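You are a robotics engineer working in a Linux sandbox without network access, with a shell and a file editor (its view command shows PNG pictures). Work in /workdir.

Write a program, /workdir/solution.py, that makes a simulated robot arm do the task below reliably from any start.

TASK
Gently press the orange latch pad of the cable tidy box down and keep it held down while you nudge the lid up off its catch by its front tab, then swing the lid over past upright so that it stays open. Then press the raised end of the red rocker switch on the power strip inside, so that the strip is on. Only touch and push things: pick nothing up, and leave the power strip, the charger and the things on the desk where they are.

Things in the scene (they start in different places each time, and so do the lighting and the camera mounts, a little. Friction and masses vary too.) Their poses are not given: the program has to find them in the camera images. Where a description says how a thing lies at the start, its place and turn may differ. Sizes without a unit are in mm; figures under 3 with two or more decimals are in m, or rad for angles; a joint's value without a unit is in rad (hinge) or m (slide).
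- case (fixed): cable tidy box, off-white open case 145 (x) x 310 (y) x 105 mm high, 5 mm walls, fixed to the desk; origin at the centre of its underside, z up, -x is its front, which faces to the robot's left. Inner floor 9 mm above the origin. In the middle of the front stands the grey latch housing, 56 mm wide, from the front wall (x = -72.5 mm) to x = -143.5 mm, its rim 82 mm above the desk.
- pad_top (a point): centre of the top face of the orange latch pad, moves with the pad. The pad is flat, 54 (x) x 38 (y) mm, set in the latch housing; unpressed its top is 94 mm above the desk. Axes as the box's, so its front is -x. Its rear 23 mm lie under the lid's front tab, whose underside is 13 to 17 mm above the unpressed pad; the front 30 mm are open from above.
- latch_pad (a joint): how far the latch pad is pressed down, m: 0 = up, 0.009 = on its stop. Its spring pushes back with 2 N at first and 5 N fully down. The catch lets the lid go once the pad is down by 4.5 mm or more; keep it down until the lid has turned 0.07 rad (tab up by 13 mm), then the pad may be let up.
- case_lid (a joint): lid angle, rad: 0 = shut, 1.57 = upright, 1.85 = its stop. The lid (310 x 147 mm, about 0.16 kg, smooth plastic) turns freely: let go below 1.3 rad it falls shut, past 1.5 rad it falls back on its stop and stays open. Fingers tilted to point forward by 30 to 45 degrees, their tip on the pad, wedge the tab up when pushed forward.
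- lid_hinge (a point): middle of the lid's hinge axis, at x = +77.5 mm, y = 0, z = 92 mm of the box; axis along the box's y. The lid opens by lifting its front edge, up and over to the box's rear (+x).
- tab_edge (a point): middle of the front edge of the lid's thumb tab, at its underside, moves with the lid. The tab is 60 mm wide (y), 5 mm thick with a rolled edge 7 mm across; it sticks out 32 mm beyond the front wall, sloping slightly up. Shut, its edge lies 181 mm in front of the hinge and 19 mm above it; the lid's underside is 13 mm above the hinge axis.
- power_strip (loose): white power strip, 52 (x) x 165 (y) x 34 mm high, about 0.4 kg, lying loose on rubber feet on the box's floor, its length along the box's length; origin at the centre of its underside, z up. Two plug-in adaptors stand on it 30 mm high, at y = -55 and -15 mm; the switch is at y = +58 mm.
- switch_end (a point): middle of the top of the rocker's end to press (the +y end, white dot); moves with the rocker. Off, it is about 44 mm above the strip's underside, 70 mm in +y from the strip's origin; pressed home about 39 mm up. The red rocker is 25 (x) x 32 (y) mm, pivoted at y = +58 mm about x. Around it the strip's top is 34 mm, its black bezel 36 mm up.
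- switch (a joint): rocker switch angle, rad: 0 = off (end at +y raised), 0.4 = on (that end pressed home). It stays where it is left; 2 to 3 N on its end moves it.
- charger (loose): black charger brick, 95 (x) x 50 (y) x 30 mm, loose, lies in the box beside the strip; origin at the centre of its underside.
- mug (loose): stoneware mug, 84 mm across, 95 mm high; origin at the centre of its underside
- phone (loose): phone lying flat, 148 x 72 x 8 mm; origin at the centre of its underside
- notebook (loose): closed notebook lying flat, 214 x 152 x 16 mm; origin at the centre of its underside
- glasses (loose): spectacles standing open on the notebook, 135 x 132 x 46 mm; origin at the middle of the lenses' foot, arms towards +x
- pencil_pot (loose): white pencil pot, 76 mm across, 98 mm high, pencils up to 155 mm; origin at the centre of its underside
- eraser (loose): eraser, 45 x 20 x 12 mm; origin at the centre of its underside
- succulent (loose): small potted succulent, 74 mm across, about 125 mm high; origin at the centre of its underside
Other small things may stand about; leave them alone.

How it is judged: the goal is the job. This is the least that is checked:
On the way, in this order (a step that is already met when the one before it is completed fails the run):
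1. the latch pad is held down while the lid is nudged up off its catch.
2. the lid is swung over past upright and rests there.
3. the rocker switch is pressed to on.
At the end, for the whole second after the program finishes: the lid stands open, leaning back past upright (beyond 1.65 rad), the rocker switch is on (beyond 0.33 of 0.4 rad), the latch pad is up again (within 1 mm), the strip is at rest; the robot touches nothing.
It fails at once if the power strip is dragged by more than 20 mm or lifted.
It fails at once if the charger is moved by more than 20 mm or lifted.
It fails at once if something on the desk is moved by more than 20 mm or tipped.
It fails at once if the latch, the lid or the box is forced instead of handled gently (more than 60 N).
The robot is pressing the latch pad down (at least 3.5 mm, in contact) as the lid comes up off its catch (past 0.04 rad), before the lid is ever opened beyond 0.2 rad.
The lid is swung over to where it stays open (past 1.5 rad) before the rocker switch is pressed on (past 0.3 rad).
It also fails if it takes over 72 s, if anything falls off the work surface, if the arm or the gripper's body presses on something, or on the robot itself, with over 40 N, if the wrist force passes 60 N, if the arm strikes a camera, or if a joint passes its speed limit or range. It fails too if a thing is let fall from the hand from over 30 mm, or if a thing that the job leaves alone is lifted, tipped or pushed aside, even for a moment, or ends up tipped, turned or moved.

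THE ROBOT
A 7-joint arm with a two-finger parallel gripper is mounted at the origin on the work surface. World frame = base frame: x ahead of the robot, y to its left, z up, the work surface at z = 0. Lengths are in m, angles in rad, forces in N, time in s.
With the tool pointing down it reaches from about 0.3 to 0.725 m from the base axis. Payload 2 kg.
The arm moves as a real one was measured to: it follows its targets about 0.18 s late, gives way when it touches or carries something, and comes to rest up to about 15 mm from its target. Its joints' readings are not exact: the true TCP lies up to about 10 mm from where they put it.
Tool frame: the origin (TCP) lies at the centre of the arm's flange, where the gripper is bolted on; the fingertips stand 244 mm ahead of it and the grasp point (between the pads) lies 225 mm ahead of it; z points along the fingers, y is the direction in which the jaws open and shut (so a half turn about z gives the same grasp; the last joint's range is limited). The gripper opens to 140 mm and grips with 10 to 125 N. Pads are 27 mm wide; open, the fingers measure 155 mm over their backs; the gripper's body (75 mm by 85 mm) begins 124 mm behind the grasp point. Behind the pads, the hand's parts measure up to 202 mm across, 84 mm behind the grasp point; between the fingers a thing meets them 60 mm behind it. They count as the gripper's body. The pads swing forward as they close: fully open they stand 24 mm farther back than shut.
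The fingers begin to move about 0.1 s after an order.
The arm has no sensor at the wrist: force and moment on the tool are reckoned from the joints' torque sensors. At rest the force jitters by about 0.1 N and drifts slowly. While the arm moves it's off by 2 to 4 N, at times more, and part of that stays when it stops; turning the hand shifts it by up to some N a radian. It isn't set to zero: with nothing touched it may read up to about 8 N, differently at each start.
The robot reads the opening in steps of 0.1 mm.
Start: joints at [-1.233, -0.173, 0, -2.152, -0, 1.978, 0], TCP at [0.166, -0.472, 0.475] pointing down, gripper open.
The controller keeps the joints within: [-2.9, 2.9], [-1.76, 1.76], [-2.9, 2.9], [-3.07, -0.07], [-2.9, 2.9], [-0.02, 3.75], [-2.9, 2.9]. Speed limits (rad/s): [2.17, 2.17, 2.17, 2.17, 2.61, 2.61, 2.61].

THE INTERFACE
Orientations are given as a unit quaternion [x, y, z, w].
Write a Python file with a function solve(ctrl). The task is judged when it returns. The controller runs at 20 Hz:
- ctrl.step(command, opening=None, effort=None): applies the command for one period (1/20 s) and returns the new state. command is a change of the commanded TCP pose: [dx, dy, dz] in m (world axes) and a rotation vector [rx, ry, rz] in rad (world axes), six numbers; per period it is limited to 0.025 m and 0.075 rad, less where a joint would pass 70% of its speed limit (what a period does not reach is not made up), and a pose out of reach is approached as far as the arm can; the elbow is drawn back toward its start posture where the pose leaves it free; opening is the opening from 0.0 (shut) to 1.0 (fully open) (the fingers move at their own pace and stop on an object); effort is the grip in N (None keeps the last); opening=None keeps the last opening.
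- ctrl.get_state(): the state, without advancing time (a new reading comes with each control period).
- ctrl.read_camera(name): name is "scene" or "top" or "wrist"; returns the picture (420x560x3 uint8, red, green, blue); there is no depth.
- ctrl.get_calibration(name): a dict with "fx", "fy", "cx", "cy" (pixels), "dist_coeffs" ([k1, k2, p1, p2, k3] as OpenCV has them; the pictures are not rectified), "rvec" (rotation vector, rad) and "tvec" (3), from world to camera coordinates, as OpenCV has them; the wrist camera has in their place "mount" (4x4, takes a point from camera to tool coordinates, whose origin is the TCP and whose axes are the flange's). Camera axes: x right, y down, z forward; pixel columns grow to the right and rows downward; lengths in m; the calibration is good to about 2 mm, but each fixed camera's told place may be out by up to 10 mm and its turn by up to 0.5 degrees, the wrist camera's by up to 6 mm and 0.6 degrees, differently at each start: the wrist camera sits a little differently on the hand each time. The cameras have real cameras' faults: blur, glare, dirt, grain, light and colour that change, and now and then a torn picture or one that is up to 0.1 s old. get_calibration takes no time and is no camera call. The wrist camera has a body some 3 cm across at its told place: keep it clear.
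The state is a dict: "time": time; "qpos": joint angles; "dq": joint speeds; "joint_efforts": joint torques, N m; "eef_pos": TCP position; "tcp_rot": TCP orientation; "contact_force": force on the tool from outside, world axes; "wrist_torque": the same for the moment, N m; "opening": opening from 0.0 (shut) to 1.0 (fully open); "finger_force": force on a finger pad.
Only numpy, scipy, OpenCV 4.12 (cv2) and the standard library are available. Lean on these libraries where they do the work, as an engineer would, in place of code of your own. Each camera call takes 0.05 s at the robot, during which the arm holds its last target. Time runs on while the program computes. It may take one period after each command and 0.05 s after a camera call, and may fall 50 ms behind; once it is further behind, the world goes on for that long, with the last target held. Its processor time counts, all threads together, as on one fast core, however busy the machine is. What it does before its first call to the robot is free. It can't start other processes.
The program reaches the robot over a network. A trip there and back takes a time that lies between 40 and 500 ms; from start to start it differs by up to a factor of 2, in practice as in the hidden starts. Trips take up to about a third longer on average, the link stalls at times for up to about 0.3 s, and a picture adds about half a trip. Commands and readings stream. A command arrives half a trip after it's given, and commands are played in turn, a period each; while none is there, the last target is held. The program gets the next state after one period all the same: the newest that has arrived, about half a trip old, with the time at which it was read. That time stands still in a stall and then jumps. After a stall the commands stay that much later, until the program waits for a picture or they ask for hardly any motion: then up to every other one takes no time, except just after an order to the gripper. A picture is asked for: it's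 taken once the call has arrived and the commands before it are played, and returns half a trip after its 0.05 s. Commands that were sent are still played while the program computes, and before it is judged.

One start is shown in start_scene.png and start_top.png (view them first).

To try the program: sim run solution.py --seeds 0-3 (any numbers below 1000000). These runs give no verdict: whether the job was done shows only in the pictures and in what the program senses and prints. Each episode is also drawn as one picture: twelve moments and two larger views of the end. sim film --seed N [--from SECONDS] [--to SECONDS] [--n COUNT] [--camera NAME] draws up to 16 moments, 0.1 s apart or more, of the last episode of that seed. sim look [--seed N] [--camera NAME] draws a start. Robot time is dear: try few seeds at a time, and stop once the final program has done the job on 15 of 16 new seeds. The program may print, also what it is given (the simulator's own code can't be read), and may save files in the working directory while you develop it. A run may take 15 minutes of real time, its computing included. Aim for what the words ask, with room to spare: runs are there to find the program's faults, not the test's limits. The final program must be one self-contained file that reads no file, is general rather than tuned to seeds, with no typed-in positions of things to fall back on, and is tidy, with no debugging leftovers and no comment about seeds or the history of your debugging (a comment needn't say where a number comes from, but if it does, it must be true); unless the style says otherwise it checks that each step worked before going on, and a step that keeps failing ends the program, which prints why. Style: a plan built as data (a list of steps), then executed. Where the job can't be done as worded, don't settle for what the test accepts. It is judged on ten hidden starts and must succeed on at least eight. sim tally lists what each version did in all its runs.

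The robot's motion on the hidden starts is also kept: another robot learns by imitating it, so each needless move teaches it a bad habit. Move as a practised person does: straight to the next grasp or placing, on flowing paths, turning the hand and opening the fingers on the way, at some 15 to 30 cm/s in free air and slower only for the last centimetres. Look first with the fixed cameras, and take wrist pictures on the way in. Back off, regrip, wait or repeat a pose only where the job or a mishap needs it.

View /workdir/start_scene.png

View /workdir/start_top.png

```bash
cd /workdir; ls -la; sim --help; sim run --help; sim look --help; sim film --help; nproc; python3 -V
```

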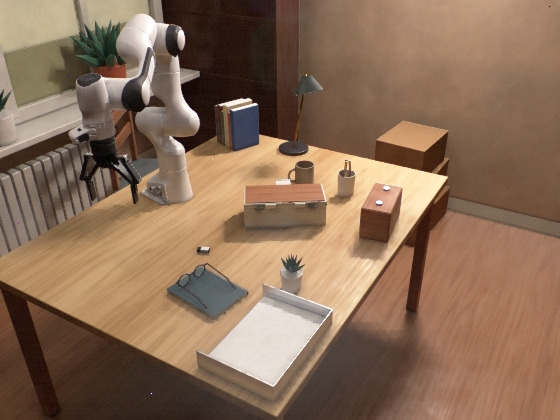

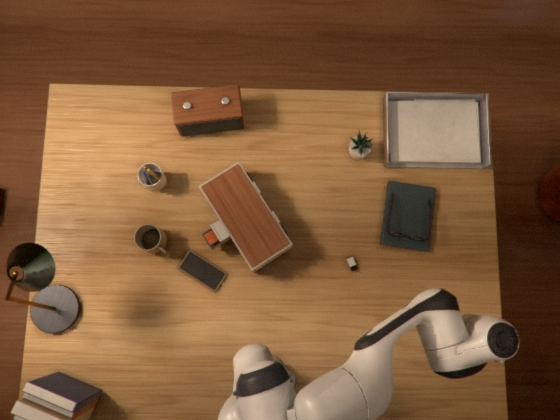

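```text
total 652
drwxr-xr-x  3 agent agent   4096 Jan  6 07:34 .
drwxr-xr-x 23 root  root    4096 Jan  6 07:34 ..
drwxr-xr-x  2 agent agent   4096 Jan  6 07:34 pics
-rw-r--r--  1 agent agent 337034 Jan  1  1970 start_scene.png
-rw-r--r--  1 agent agent 313756 Jan  1  1970 start_top.png
usage: sim [-h] {run,look,film,tally} ...

positional arguments:
  {run,look,film,tally}

options:
  -h, --help            show this help message and exit
usage: sim run [-h] [--seeds SEEDS] [--film] program

positional arguments:
  program

options:
  -h, --help     show this help message and exit
  --seeds SEEDS
  --film
usage: sim look [-h] [--seed SEED] [--camera CAMERA]

options:
  -h, --help       show this help message and exit
  --seed SEED
  --camera CAMERA
usage: sim film [-h] [--seed SEED] [--from START] [--to STOP] [--n N]
                [--camera CAMERA]

options:
  -h, --help       show this help message and exit
  --seed SEED
  --from START
  --to STOP
  --n N
  --camera CAMERA
4
Python 3.13.15
```

```bash
cd /workdir; for s in 0 1 2 3 4 5; do sim look --seed $s --camera top; done; sim look --seed 0 --camera wrist; sim look --seed 0 --camera scene; ls pics; sim tally; python3 -c "import cv2,scipy,numpy;print(cv2.__version__,scipy.__version__,numpy.__version__)"; pip list 2>/dev/null
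```

```text
picture: /workdir/pics/look_1.png
picture: /workdir/pics/look_2.png
picture: /workdir/pics/look_3.png
picture: /workdir/pics/look_4.png
picture: /workdir/pics/look_5.png
picture: /workdir/pics/look_6.png
picture: /workdir/pics/look_7.png
picture: /workdir/pics/look_8.png
look_1.png
look_2.png
look_3.png
look_4.png
look_5.png
look_6.png
look_7.png
look_8.png
no runs yet
4.12.0 1.16.1 2.3.5
```

```bash
cd /workdir; for s in 6 7 8 9 10 11; do sim look --seed $s --camera top; done; python3 -c "
import cv2,numpy as np
ims=[cv2.imread(f'pics/look_{i}.png') for i in [1,2,3,4,5,6,9,10,11,12,13,14]]
print(ims[0].shape)
cv2.imwrite('m.png',np.vstack([np.hstack(ims[i*3:i*3+3]) for i in range(4)]))"
```

View /workdir/m.png

View /workdir/pics/look_7.png

```text
picture: /workdir/pics/look_9.png
picture: /workdir/pics/look_10.png
picture: /workdir/pics/look_11.png
picture: /workdir/pics/look_12.png
picture: /workdir/pics/look_13.png
picture: /workdir/pics/look_14.png
(420, 560, 3)
```

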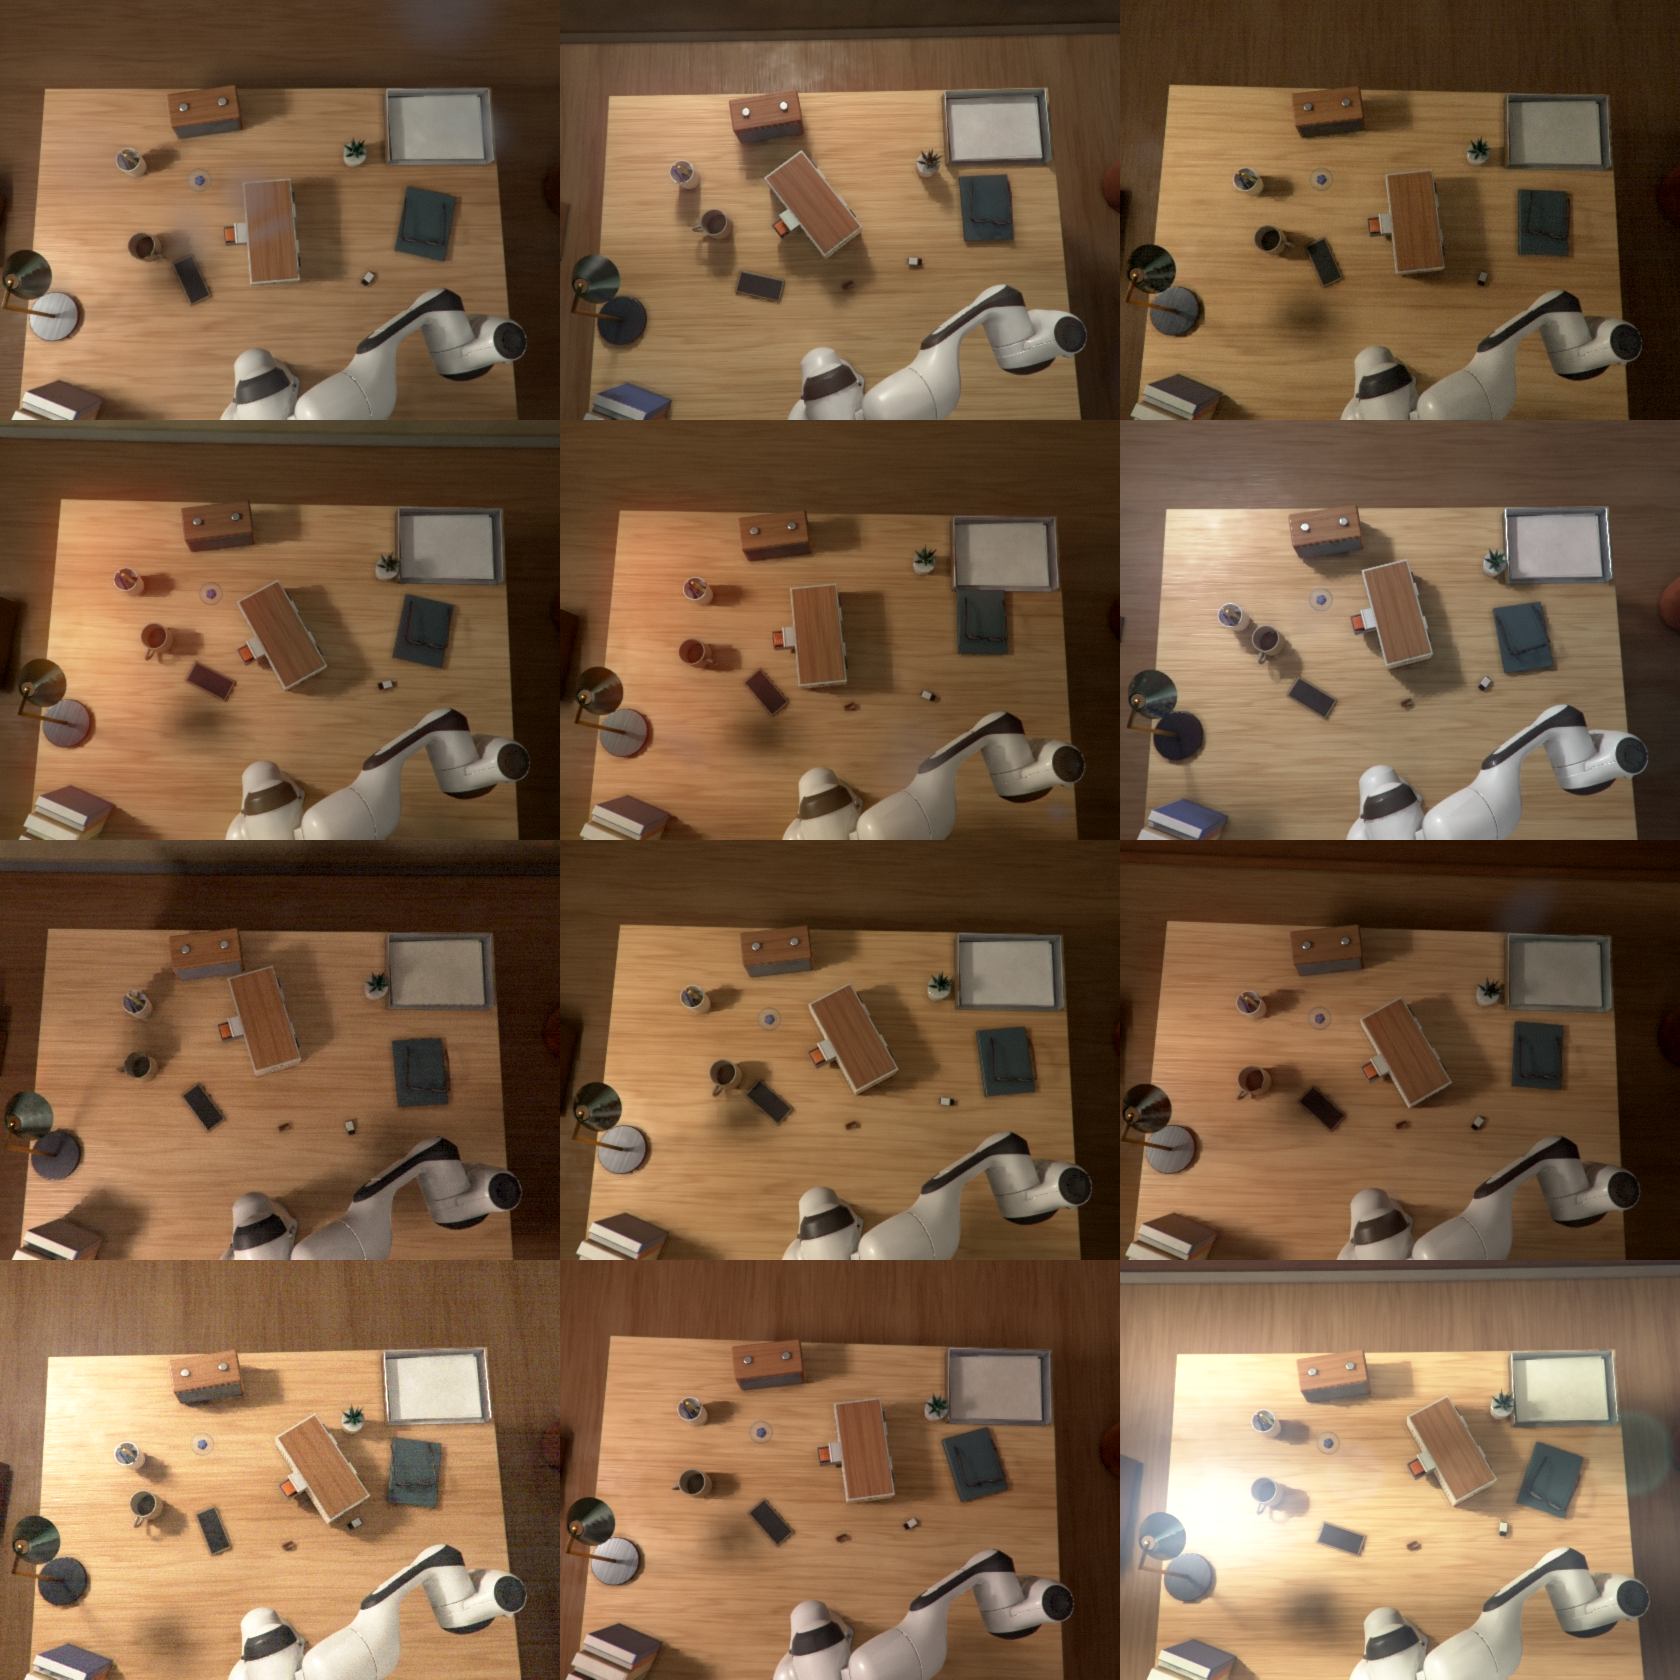

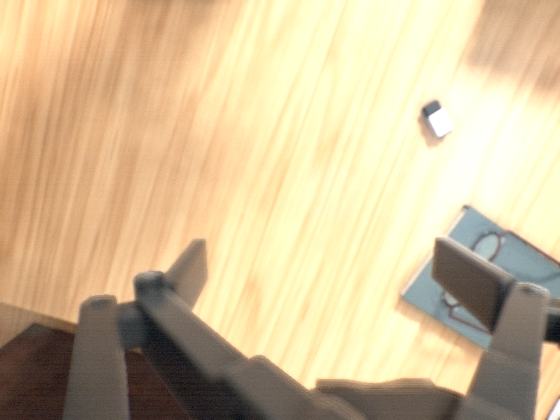

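```bash
cd /workdir; mkdir -p dev; cat > dev/probe.py <<'E'
import numpy as np, cv2, pickle, time
def solve(ctrl):
    s=ctrl.get_state(); print(s)
    d={'state':s}
    for n in ['scene','top','wrist']:
        d['cal_'+n]=ctrl.get_calibration(n); print(n,d['cal_'+n])
        d[n]=ctrl.read_camera(n); print(ctrl.get_state()['time'])
    for i in range(30):
        s=ctrl.step([0]*6,opening=0.0,effort=40); print(round(s['time'],2),s['opening'],s['finger_force'],np.round(s['contact_force'],2))
    d['wrist2']=ctrl.read_camera('wrist'); d['scene2']=ctrl.read_camera('scene')
    pickle.dump(d,open('/workdir/dev/probe_%d.pkl'%int(time.time()*1000),'wb'))
E
sim run dev/probe.py --seeds 0; ls dev pics
```

```text
seed 0: ran (4.1 s)
  peaks (forces smoothed over 0.04 s; joint_speed as a share of its limit): {'wrist_N': 0.39, 'joint_speed': 0.0}
  printed:
    {'time': 0.0, 'qpos': array([-1.23301180e+00, -1.74374050e-01,  4.81740916e-05, -2.15074262e+00,
            7.40274691e-08,  1.97805921e+00,  2.23033967e-05]), 'dq': array([-0.00188223, -0.00081615, -0.00166577, -0.00024723,  0.00071467,
            0.00251871,  0.00020633]), 'joint_efforts': array([ -1.53780103, -27.31032657,  -1.70252458,  26.10931323,
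             0.26420644,   3.32498471,   0.24827016]), 'eef_pos': array([ 0.16572394, -0.47174192,  0.47600615]), 'tcp_rot': array([ 8.15910649e-01, -5.78177394e-01,  6.87323196e-04,  4.92113656e-04]), 'contact_force': array([ 2.15674221,  2.40985927, -3.92581168]), 'wrist_torque': array([ 0.38419843, -0.16576311,  0.10842808]), 'finger_force': 0.0, 'opening': 1.0}
    scene {'fx': 539.5833333333334, 'fy': 539.5833333333334, 'cx': 279.5, 'cy': 209.5, 'dist_coeffs': array([0., 0., 0., 0., 0.]), 'rvec': array([ 2.0486296 ,  0.57057944, -0.32230434]), 'tvec': array([-0.43445508, -0.06068954,  2.30282529])}
    0.1833
    top {'fx': 535.85, 'fy': 535.85, 'cx': 279.5, 'cy': 207.28333333333333, 'dist_coeffs': array([0.0297, 0.    , 0.    , 0.    , 0.    ]), 'rvec': array([ 2.11900595, -2.14056945,  0.18923791]), 'tvec': array([-0.02974996,  0.53771144,  1.64324256])}
    0.45
    wrist {'fx': 341.15375, 'fy': 340.78625, 'cx': 281.90625, 'cy': 209.00125, 'dist_coeffs': array([-5.504e-02,  6.295e-02, -9.800e-04,  9.000e-05, -2.065e-02]), 'mount': array([[-9.30137949e-04,  9.77140027e-01,  2.12594691e-01,
            -7.16363479e-02],
           [-9.99999258e-01, -1.07616405e-03,  5.71160617e-04,
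             2.12585394e-02],
           [ 7.86890665e-04, -2.12594002e-01,  9.77140303e-01,
             1.82898080e-02],
           [ 0.00000000e+00,  0.00000000e+00,  0.00000000e+00,
             1.00000000e+00]])}
    0.7083
    0.76 1.0 0.0 [ 2.15  1.9  -4.12]
    0.81 1.0 0.0 [ 2.22  1.75 -4.08]
    0.86 1.0 0.0 [ 2.21  1.69 -4.01]
    0.91 1.0 0.0 [ 2.3   1.83 -4.1 ]
    0.95 0.9935714285714284 0.0 [ 2.22  1.58 -4.06]
    1.01 0.8999999999999999 0.0 [ 2.55  2.09 -4.83]
    1.06 0.8107142857142856 0.0 [ 2.53  2.1  -4.41]
    1.11 0.7214285714285714 0.0 [ 2.73  2.04 -4.52]
    1.16 0.6321428571428571 0.0 [ 2.67  1.89 -4.69]
    1.21 0.5428571428571428 0.0 [ 2.81  2.14 -4.4 ]
    1.26 0.4535714285714285 0.0 [ 3.07  1.99 -4.13]
    1.31 0.36428571428571427 0.0 [ 2.81  2.06 -3.95]
    1.35 0.29 0.0 [ 2.89  1.68 -3.74]
    1.41 0.18571428571428572 0.0 [ 3.02  2.26 -4.04]
    1.46 0.09642857142857142 0.0 [ 2.88  2.14 -4.24]
    1.51 0.012142857142857143 0.0 [ 3.04  2.18 -4.11]
    1.56 0.0007142857142857143 0.0 [ 2.7   2.1  -4.11]
    1.61 0.0 0.0 [ 2.89  2.29 -4.06]
    1.66 0.0 0.0 [ 3.06  2.29 -4.03]
    1.71 0.0 0.0 [ 2.9   2.36 -3.98]
    1.76 0.0 0.0 [ 3.06  2.22 -4.26]
    1.81 0.0 0.0 [ 3.08  2.46 -4.13]
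    1.86 0.0 0.0 [ 2.95  2.23 -4.19]
    1.91 0.0 0.0 [ 3.12  2.37 -4.26]
    1.95 0.0 0.0 [ 3.24  2.58 -4.14]
    2.01 0.0 0.0 [ 3.2   2.55 -4.23]
    2.06 0.0 0.0 [ 3.19  2.64 -4.37]
    2.11 0.0 0.0 [ 3.05  2.55 -4.44]
    2.16 0.0 0.0 [ 3.11  2.69 -4.53]
    2.2 0.0 0.0 [ 3.06  2.67 -4.55]
seed 0 drawn, picture: /workdir/pics/film_1_0.png
1 run
dev:
probe.py
probe_1799220922057.pkl

pics:
film_1_0.png
look_1.png
look_10.png
look_11.png
look_12.png
look_13.png
look_14.png
look_2.png
look_3.png
look_4.png
look_5.png
look_6.png
look_7.png
look_8.png
look_9.png
```

```bash
cd /workdir; python3 -c "
import cv2,numpy as np,pickle,glob
d=pickle.load(open(glob.glob('dev/probe_*.pkl')[0],'rb'))
a=cv2.resize(d['wrist2'],None,fx=1.5,fy=1.5,interpolation=cv2.INTER_CUBIC)
b=cv2.resize(d['scene2'][90:216,50:218],(840,630),interpolation=cv2.INTER_CUBIC)
c=cv2.resize(d['top'][165:291,190:358],(840,630),interpolation=cv2.INTER_CUBIC)
e=cv2.resize(d['scene'][135:261,200:368],(840,630),interpolation=cv2.INTER_CUBIC)
cv2.imwrite('m.png',np.vstack([np.hstack([a,b]),np.hstack([c,e])])[...,::-1])
for n in ['scene','top']:
  R=cv2.Rodrigues(d['cal_'+n]['rvec'])[0];print(-R.T@d['cal_'+n]['tvec'])
"
```

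View /workdir/m.png

View /workdir/pics/film_1_0.png

```text
[ 1.40791368 -1.49508876  1.13045453]
[ 0.24118665 -0.03177952  1.71204084]
```

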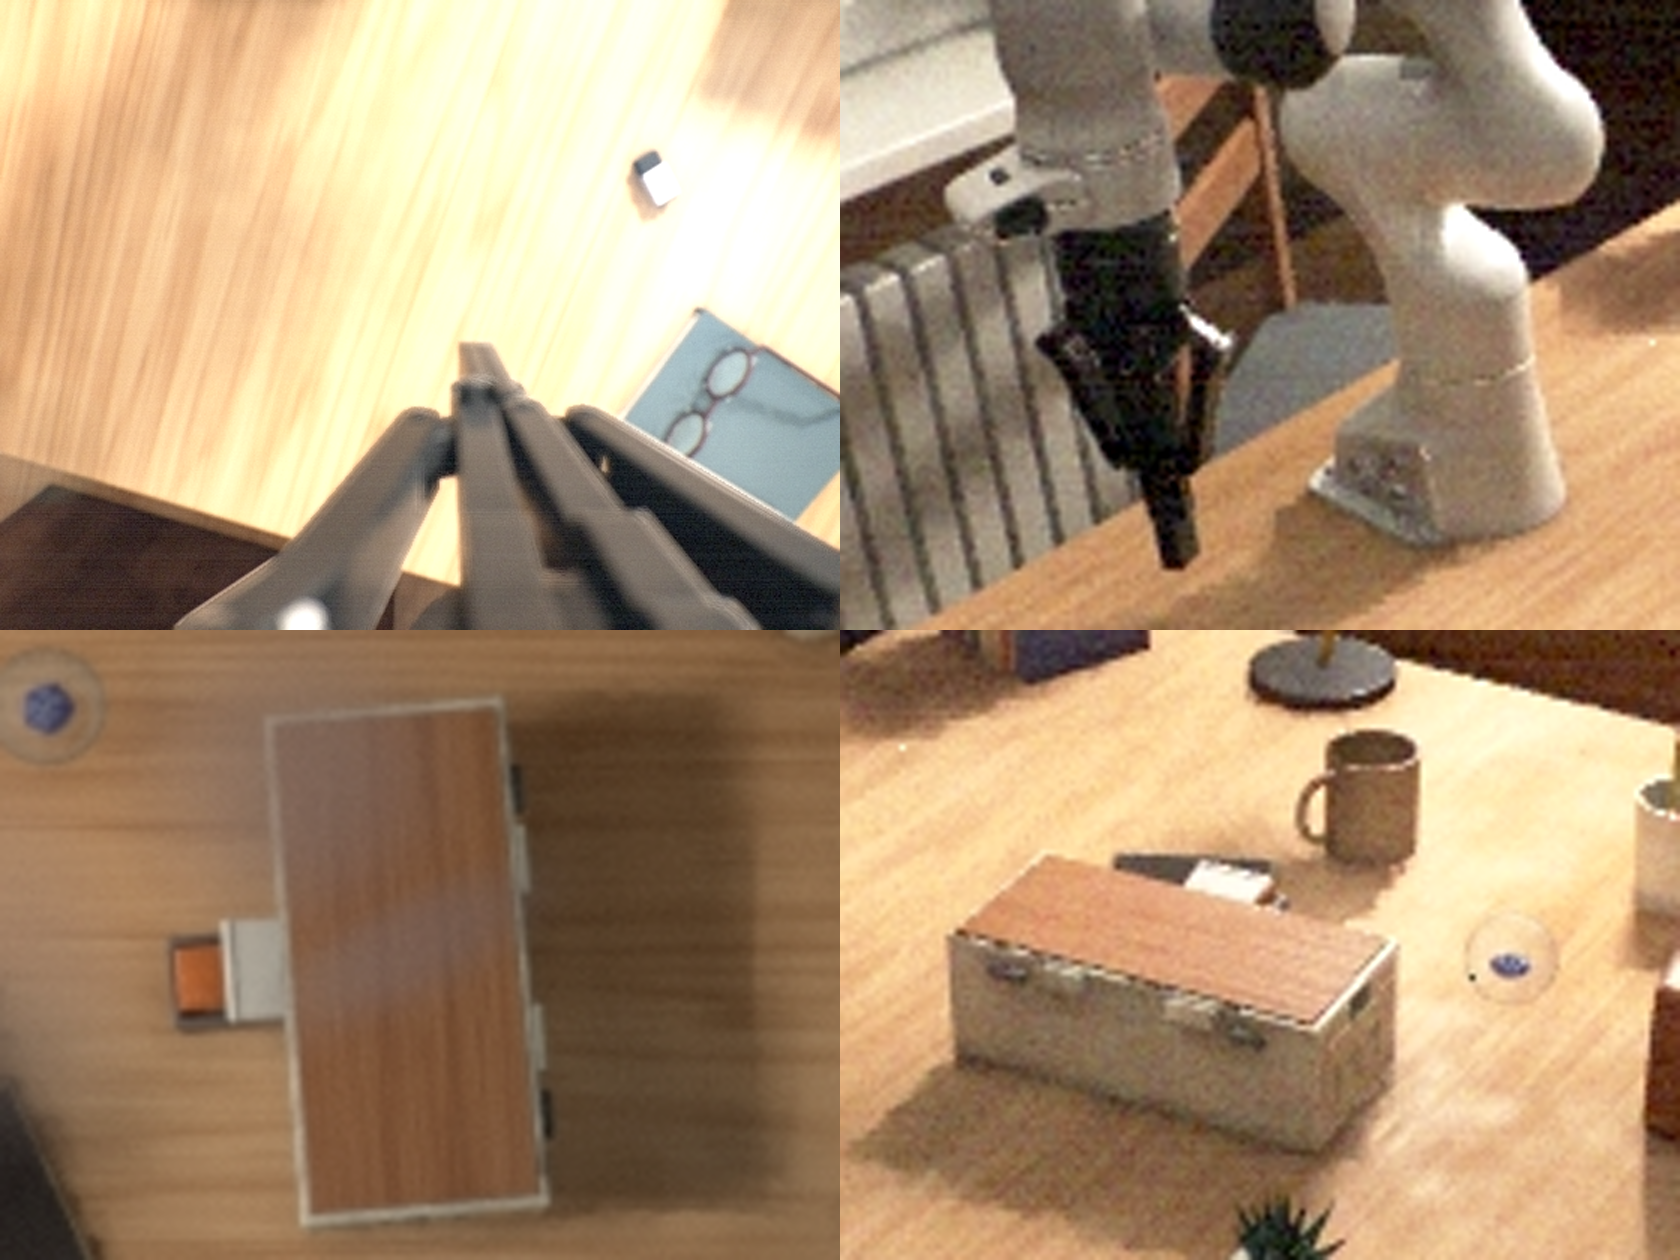

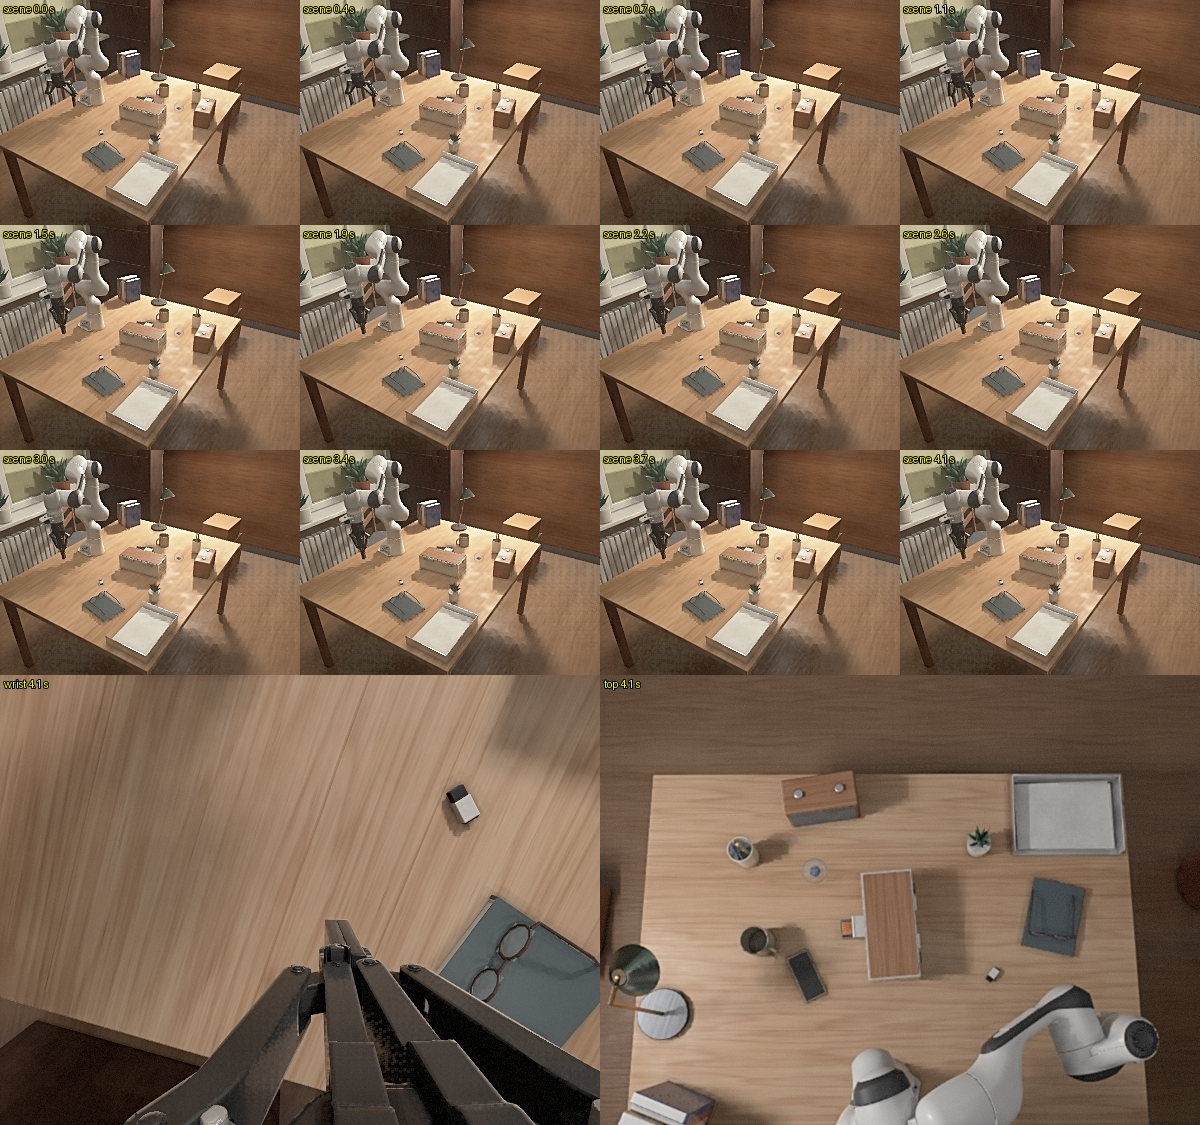

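```bash
cd /workdir; cat > dev/top.py <<'E'
import numpy as np, cv2, time
from scipy.spatial.transform import Rotation as Rot
def intr(c): return np.array([[c['fx'],0,c['cx']],[0,c['fy'],c['cy']],[0,0,1]]), np.asarray(c['dist_coeffs'],float)
def bandpass(a,s1,s2): return cv2.GaussianBlur(a,(0,0),s1)-cv2.GaussianBlur(a,(0,0),s2)
def find_box(img,cal):
    K,D=intr(cal); res=0.003; z=0.108
    xs=np.arange(0.10,0.95,res); ys=np.arange(-0.48,0.48,res)
    X,Y=np.meshgrid(xs,ys)
    R=cv2.Rodrigues(cal['rvec'])[0]
    H=np.c_[R[:,0]*res,R[:,1]*res,R@[xs[0],ys[0],z]+cal['tvec']]
    mx,my=cv2.initUndistortRectifyMap(K,D,np.linalg.inv(H),np.eye(3),(len(xs),len(ys)),cv2.CV_32FC1)
    flat=cv2.remap(img,mx,my,cv2.INTER_LINEAR,borderMode=cv2.BORDER_REPLICATE).astype(np.float32)
    L=np.log(flat+12)
    f=bandpass(L[...,2]-0.5*L[...,0],0.7,3)
    f=f/np.sqrt(cv2.GaussianBlur(f*f,(0,0),6)+0.02**2)
    n=121
    t=np.zeros((n*3,n*3),np.float32); c=n*3//2
    def rect(x0,x1,hy,v): t[c-hy:c+hy+1,c+x0:c+x1+1]=v
    rect(-74,73,155,1);rect(-69,68,150,-0.1);rect(-104,-74,30,1);rect(-134,-105,19,-1)
    t=bandpass(cv2.resize(t,(n,n),interpolation=cv2.INTER_AREA),0.7,3)
    out=[]
    for a in np.arange(-150,-20,2.5):
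        M=cv2.getRotationMatrix2D((n//2,n//2),-a,1)
        r=cv2.matchTemplate(f,cv2.warpAffine(t,M,(n,n)),cv2.TM_CCORR)
        _,v,_,p=cv2.minMaxLoc(r); out.append((v/np.linalg.norm(t)/np.sqrt((np.abs(t)>0.05).sum()),xs[p[0]+n//2],ys[p[1]+n//2],np.radians(a)))
    out=np.array(out); b=out[out[:,0].argmax()]
    other=out[np.hypot(out[:,1]-b[1],out[:,2]-b[2])>0.1]
    return b,(other[:,0].max() if len(other) else 0)
if __name__=='__main__':
    import pickle,glob
    cv2.setNumThreads(1)
    d=pickle.load(open(glob.glob('dev/probe_*.pkl')[0],'rb')); cal=d['cal_top']; K,D=intr(cal)
    o=[]
    for i in [1,2,3,4,5,6,9,10,11,12,13,14]:
        im=cv2.imread(f'pics/look_{i}.png'); t=time.time(); b,s=find_box(im[...,::-1].copy(),cal); print(i,b.round(3),np.degrees(b[3]),round(s,2),round(time.time()-t,3))
        P=np.array([[-74,155,108],[73,155,108],[73,-155,108],[-74,-155,108],[-134,0,94]])/1000
        W=Rot.from_euler('z',b[3]).apply(P)+[b[1],b[2],0]
        u=cv2.projectPoints(W,cal['rvec'],cal['tvec'],K,D)[0][:,0]
        im=cv2.resize(im,None,fx=2,fy=2)
        for p in u: cv2.circle(im,tuple(np.int32(p*2+1).tolist()),3,(0,255,0),-1)
        o.append(im[220:600,340:800])
    cv2.imwrite('m.png',np.vstack([np.hstack(o[i*4:i*4+4]) for i in range(3)]))
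E
python3 dev/top.py
```

View /workdir/m.png

```text
1 [ 0.805  0.457 -0.006 -1.484] -85.0 0.17 0.078
2 [ 0.804  0.544  0.045 -0.916] -52.50000000000001 0.26 0.068
3 [ 0.747  0.487 -0.078 -1.484] -85.0 0.26 0.066
4 [ 0.804  0.508 -0.039 -1.091] -62.50000000000001 0.23 0.066
5 [ 0.713  0.508  0.03  -1.484] -85.0 0.18 0.068
6 [ 0.818  0.577 -0.027 -1.309] -75.0 0.24 0.069
9 [ 0.795  0.619  0.012 -1.309] -75.0 0.17 0.071
10 [ 0.838  0.562 -0.075 -1.091] -62.50000000000001 0.2 0.069
11 [ 0.802  0.517 -0.051 -1.047] -59.99999999999999 0.24 0.064
12 [ 0.714  0.529 -0.165 -1.004] -57.5 0.27 0.07
13 [ 0.81   0.586 -0.108 -1.44 ] -82.5 0.19 0.067
14 [ 0.755  0.586 -0.195 -1.091] -62.50000000000001 0.23 0.065
```

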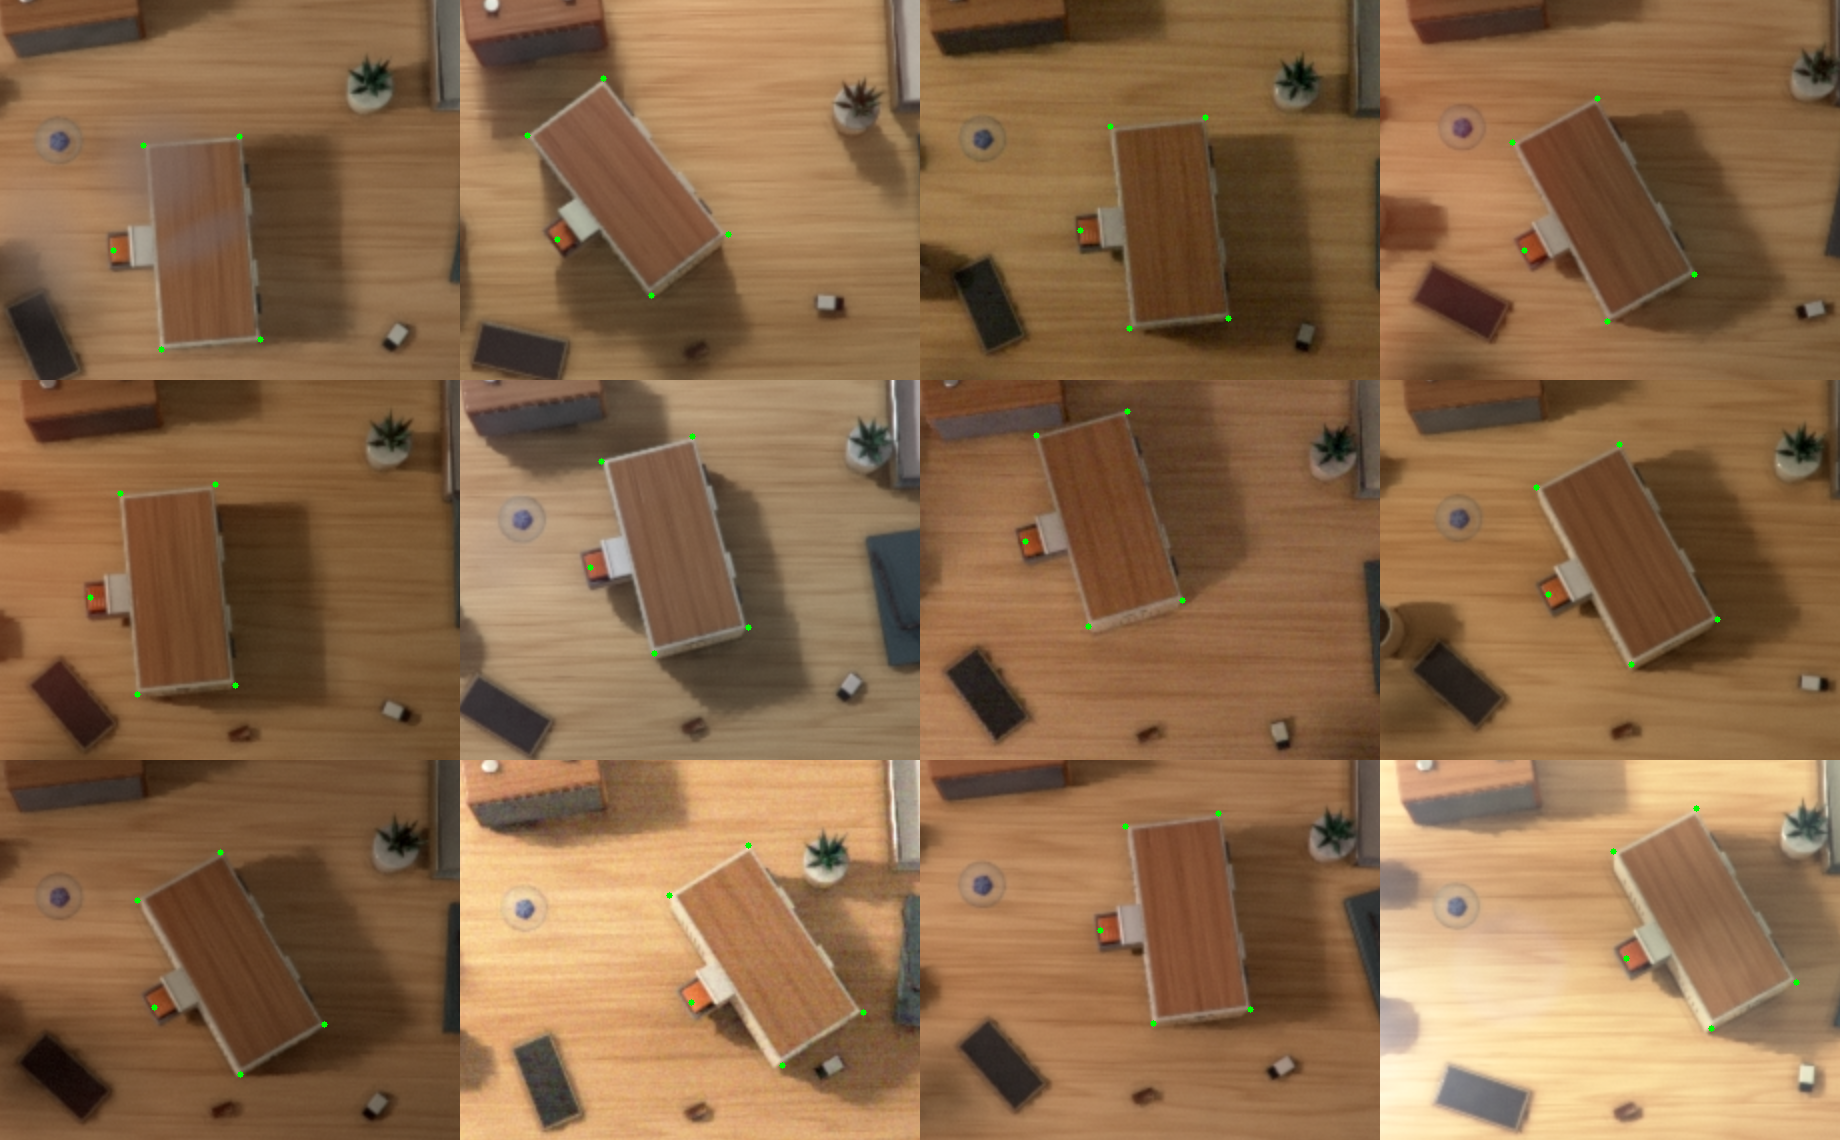

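```bash
cd /workdir; cat > dev/body2.py <<'E'
import pickle
TIP=np.array([0,0,0.244])
def ori(yaw,tilt): return Rot.from_euler('ZY',[yaw,np.pi-tilt])
def solve(ctrl):
    s=ctrl.get_state(); log=[]; pics=[]
    cal={n:ctrl.get_calibration(n) for n in ['scene','top','wrist']}
    top=ctrl.read_camera('top'); b,_=find_box(top,cal['top']); print(b)
    B=Rot.from_euler('z',b[3]); o=np.array([b[1],b[2],0])
    C={'p':s['eef_pos'].copy(),'R':Rot.from_quat(s['tcp_rot'])}
    def go(tip,R):
        p=tip-R.apply(TIP)
        st=ctrl.step(np.r_[p-C['p'],(R*C['R'].inv()).as_rotvec()],opening=0.0,effort=60)
        C['p']=p;C['R']=R; log.append((tip.copy(),R.as_quat(),st))
    def snap(n='wrist'):
        s0=ctrl.get_state(); im=ctrl.read_camera(n); pics.append((n,im,s0,ctrl.get_state(),len(log)))
    snap()
    th=np.radians(40); ax=B.apply([np.sin(th),0,-np.cos(th)])
    land=o+B.apply([-0.128+0.0135*np.cos(th),0,0.094+0.0135*np.sin(th)])
    p0=C['p']+C['R'].apply(TIP); p3=land-0.09*ax
    p1=p0+[0.15,0.05,0.0]; p2=p3+[0,-0.05,0.10]
    x=C['R'].apply([-1,0,0]); y0=np.arctan2(x[1],x[0])-2*np.pi
    N=95
    for i in range(1,N+1):
        u=0.5-0.5*np.cos(np.pi*i/N)
        go((1-u)**3*p0+3*u*(1-u)**2*p1+3*u*u*(1-u)*p2+u**3*p3,ori(y0+(b[3]-y0)*u,th*u))
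    R=ori(b[3],th)
    snap()
    for i in range(15): go(p3,R)
    snap()
    cur=p3
    def line(t,N,w=12):
        nonlocal cur
        for i in range(1,N+1): go(cur+(t-cur)*i/N,R)
        cur=t
        for i in range(w): go(cur,R)
    line(land-0.045*ax,20); snap()
    line(cur+B.apply([-0.02,0,0]),20); line(cur+B.apply([0.02,0,0]),20)
    line(cur+B.apply([0,0.02,0]),20); line(cur+B.apply([0,-0.02,0]),20)
    line(cur+B.apply([0,0,0.02]),20); line(cur+B.apply([0,0,-0.02]),20); snap(); snap('scene'); snap('top')
    pickle.dump(dict(cal=cal,log=log,pics=pics,b=b,top=top),open('/workdir/dev/p2_%d.pkl'%int(b[1]*1000),'wb'))
E
(sed '/__main__/,$d' dev/top.py; cat dev/body2.py) > dev/probe2.py; sim run dev/probe2.py --seeds 0-1; ls dev
```

```text
seed 0: ran (20.12 s)
  peaks (forces smoothed over 0.04 s; joint_speed as a share of its limit): {'wrist_N': 0.72, 'joint_speed': 0.26}
  printed:
    [ 0.80413023  0.457      -0.006      -1.48352986]
seed 1: ran (20.53 s)
  peaks (forces smoothed over 0.04 s; joint_speed as a share of its limit): {'wrist_N': 0.88, 'joint_speed': 0.28}
  printed:
    [ 0.84395579  0.535       0.069      -0.91629786]
seed 0 drawn, picture: /workdir/pics/film_3_0.png
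seed 1 drawn, picture: /workdir/pics/film_3_1.png
2 run
body2.py
p2_457.pkl
p2_535.pkl
probe.py
probe2.py
probe_1799220922057.pkl
top.py
```

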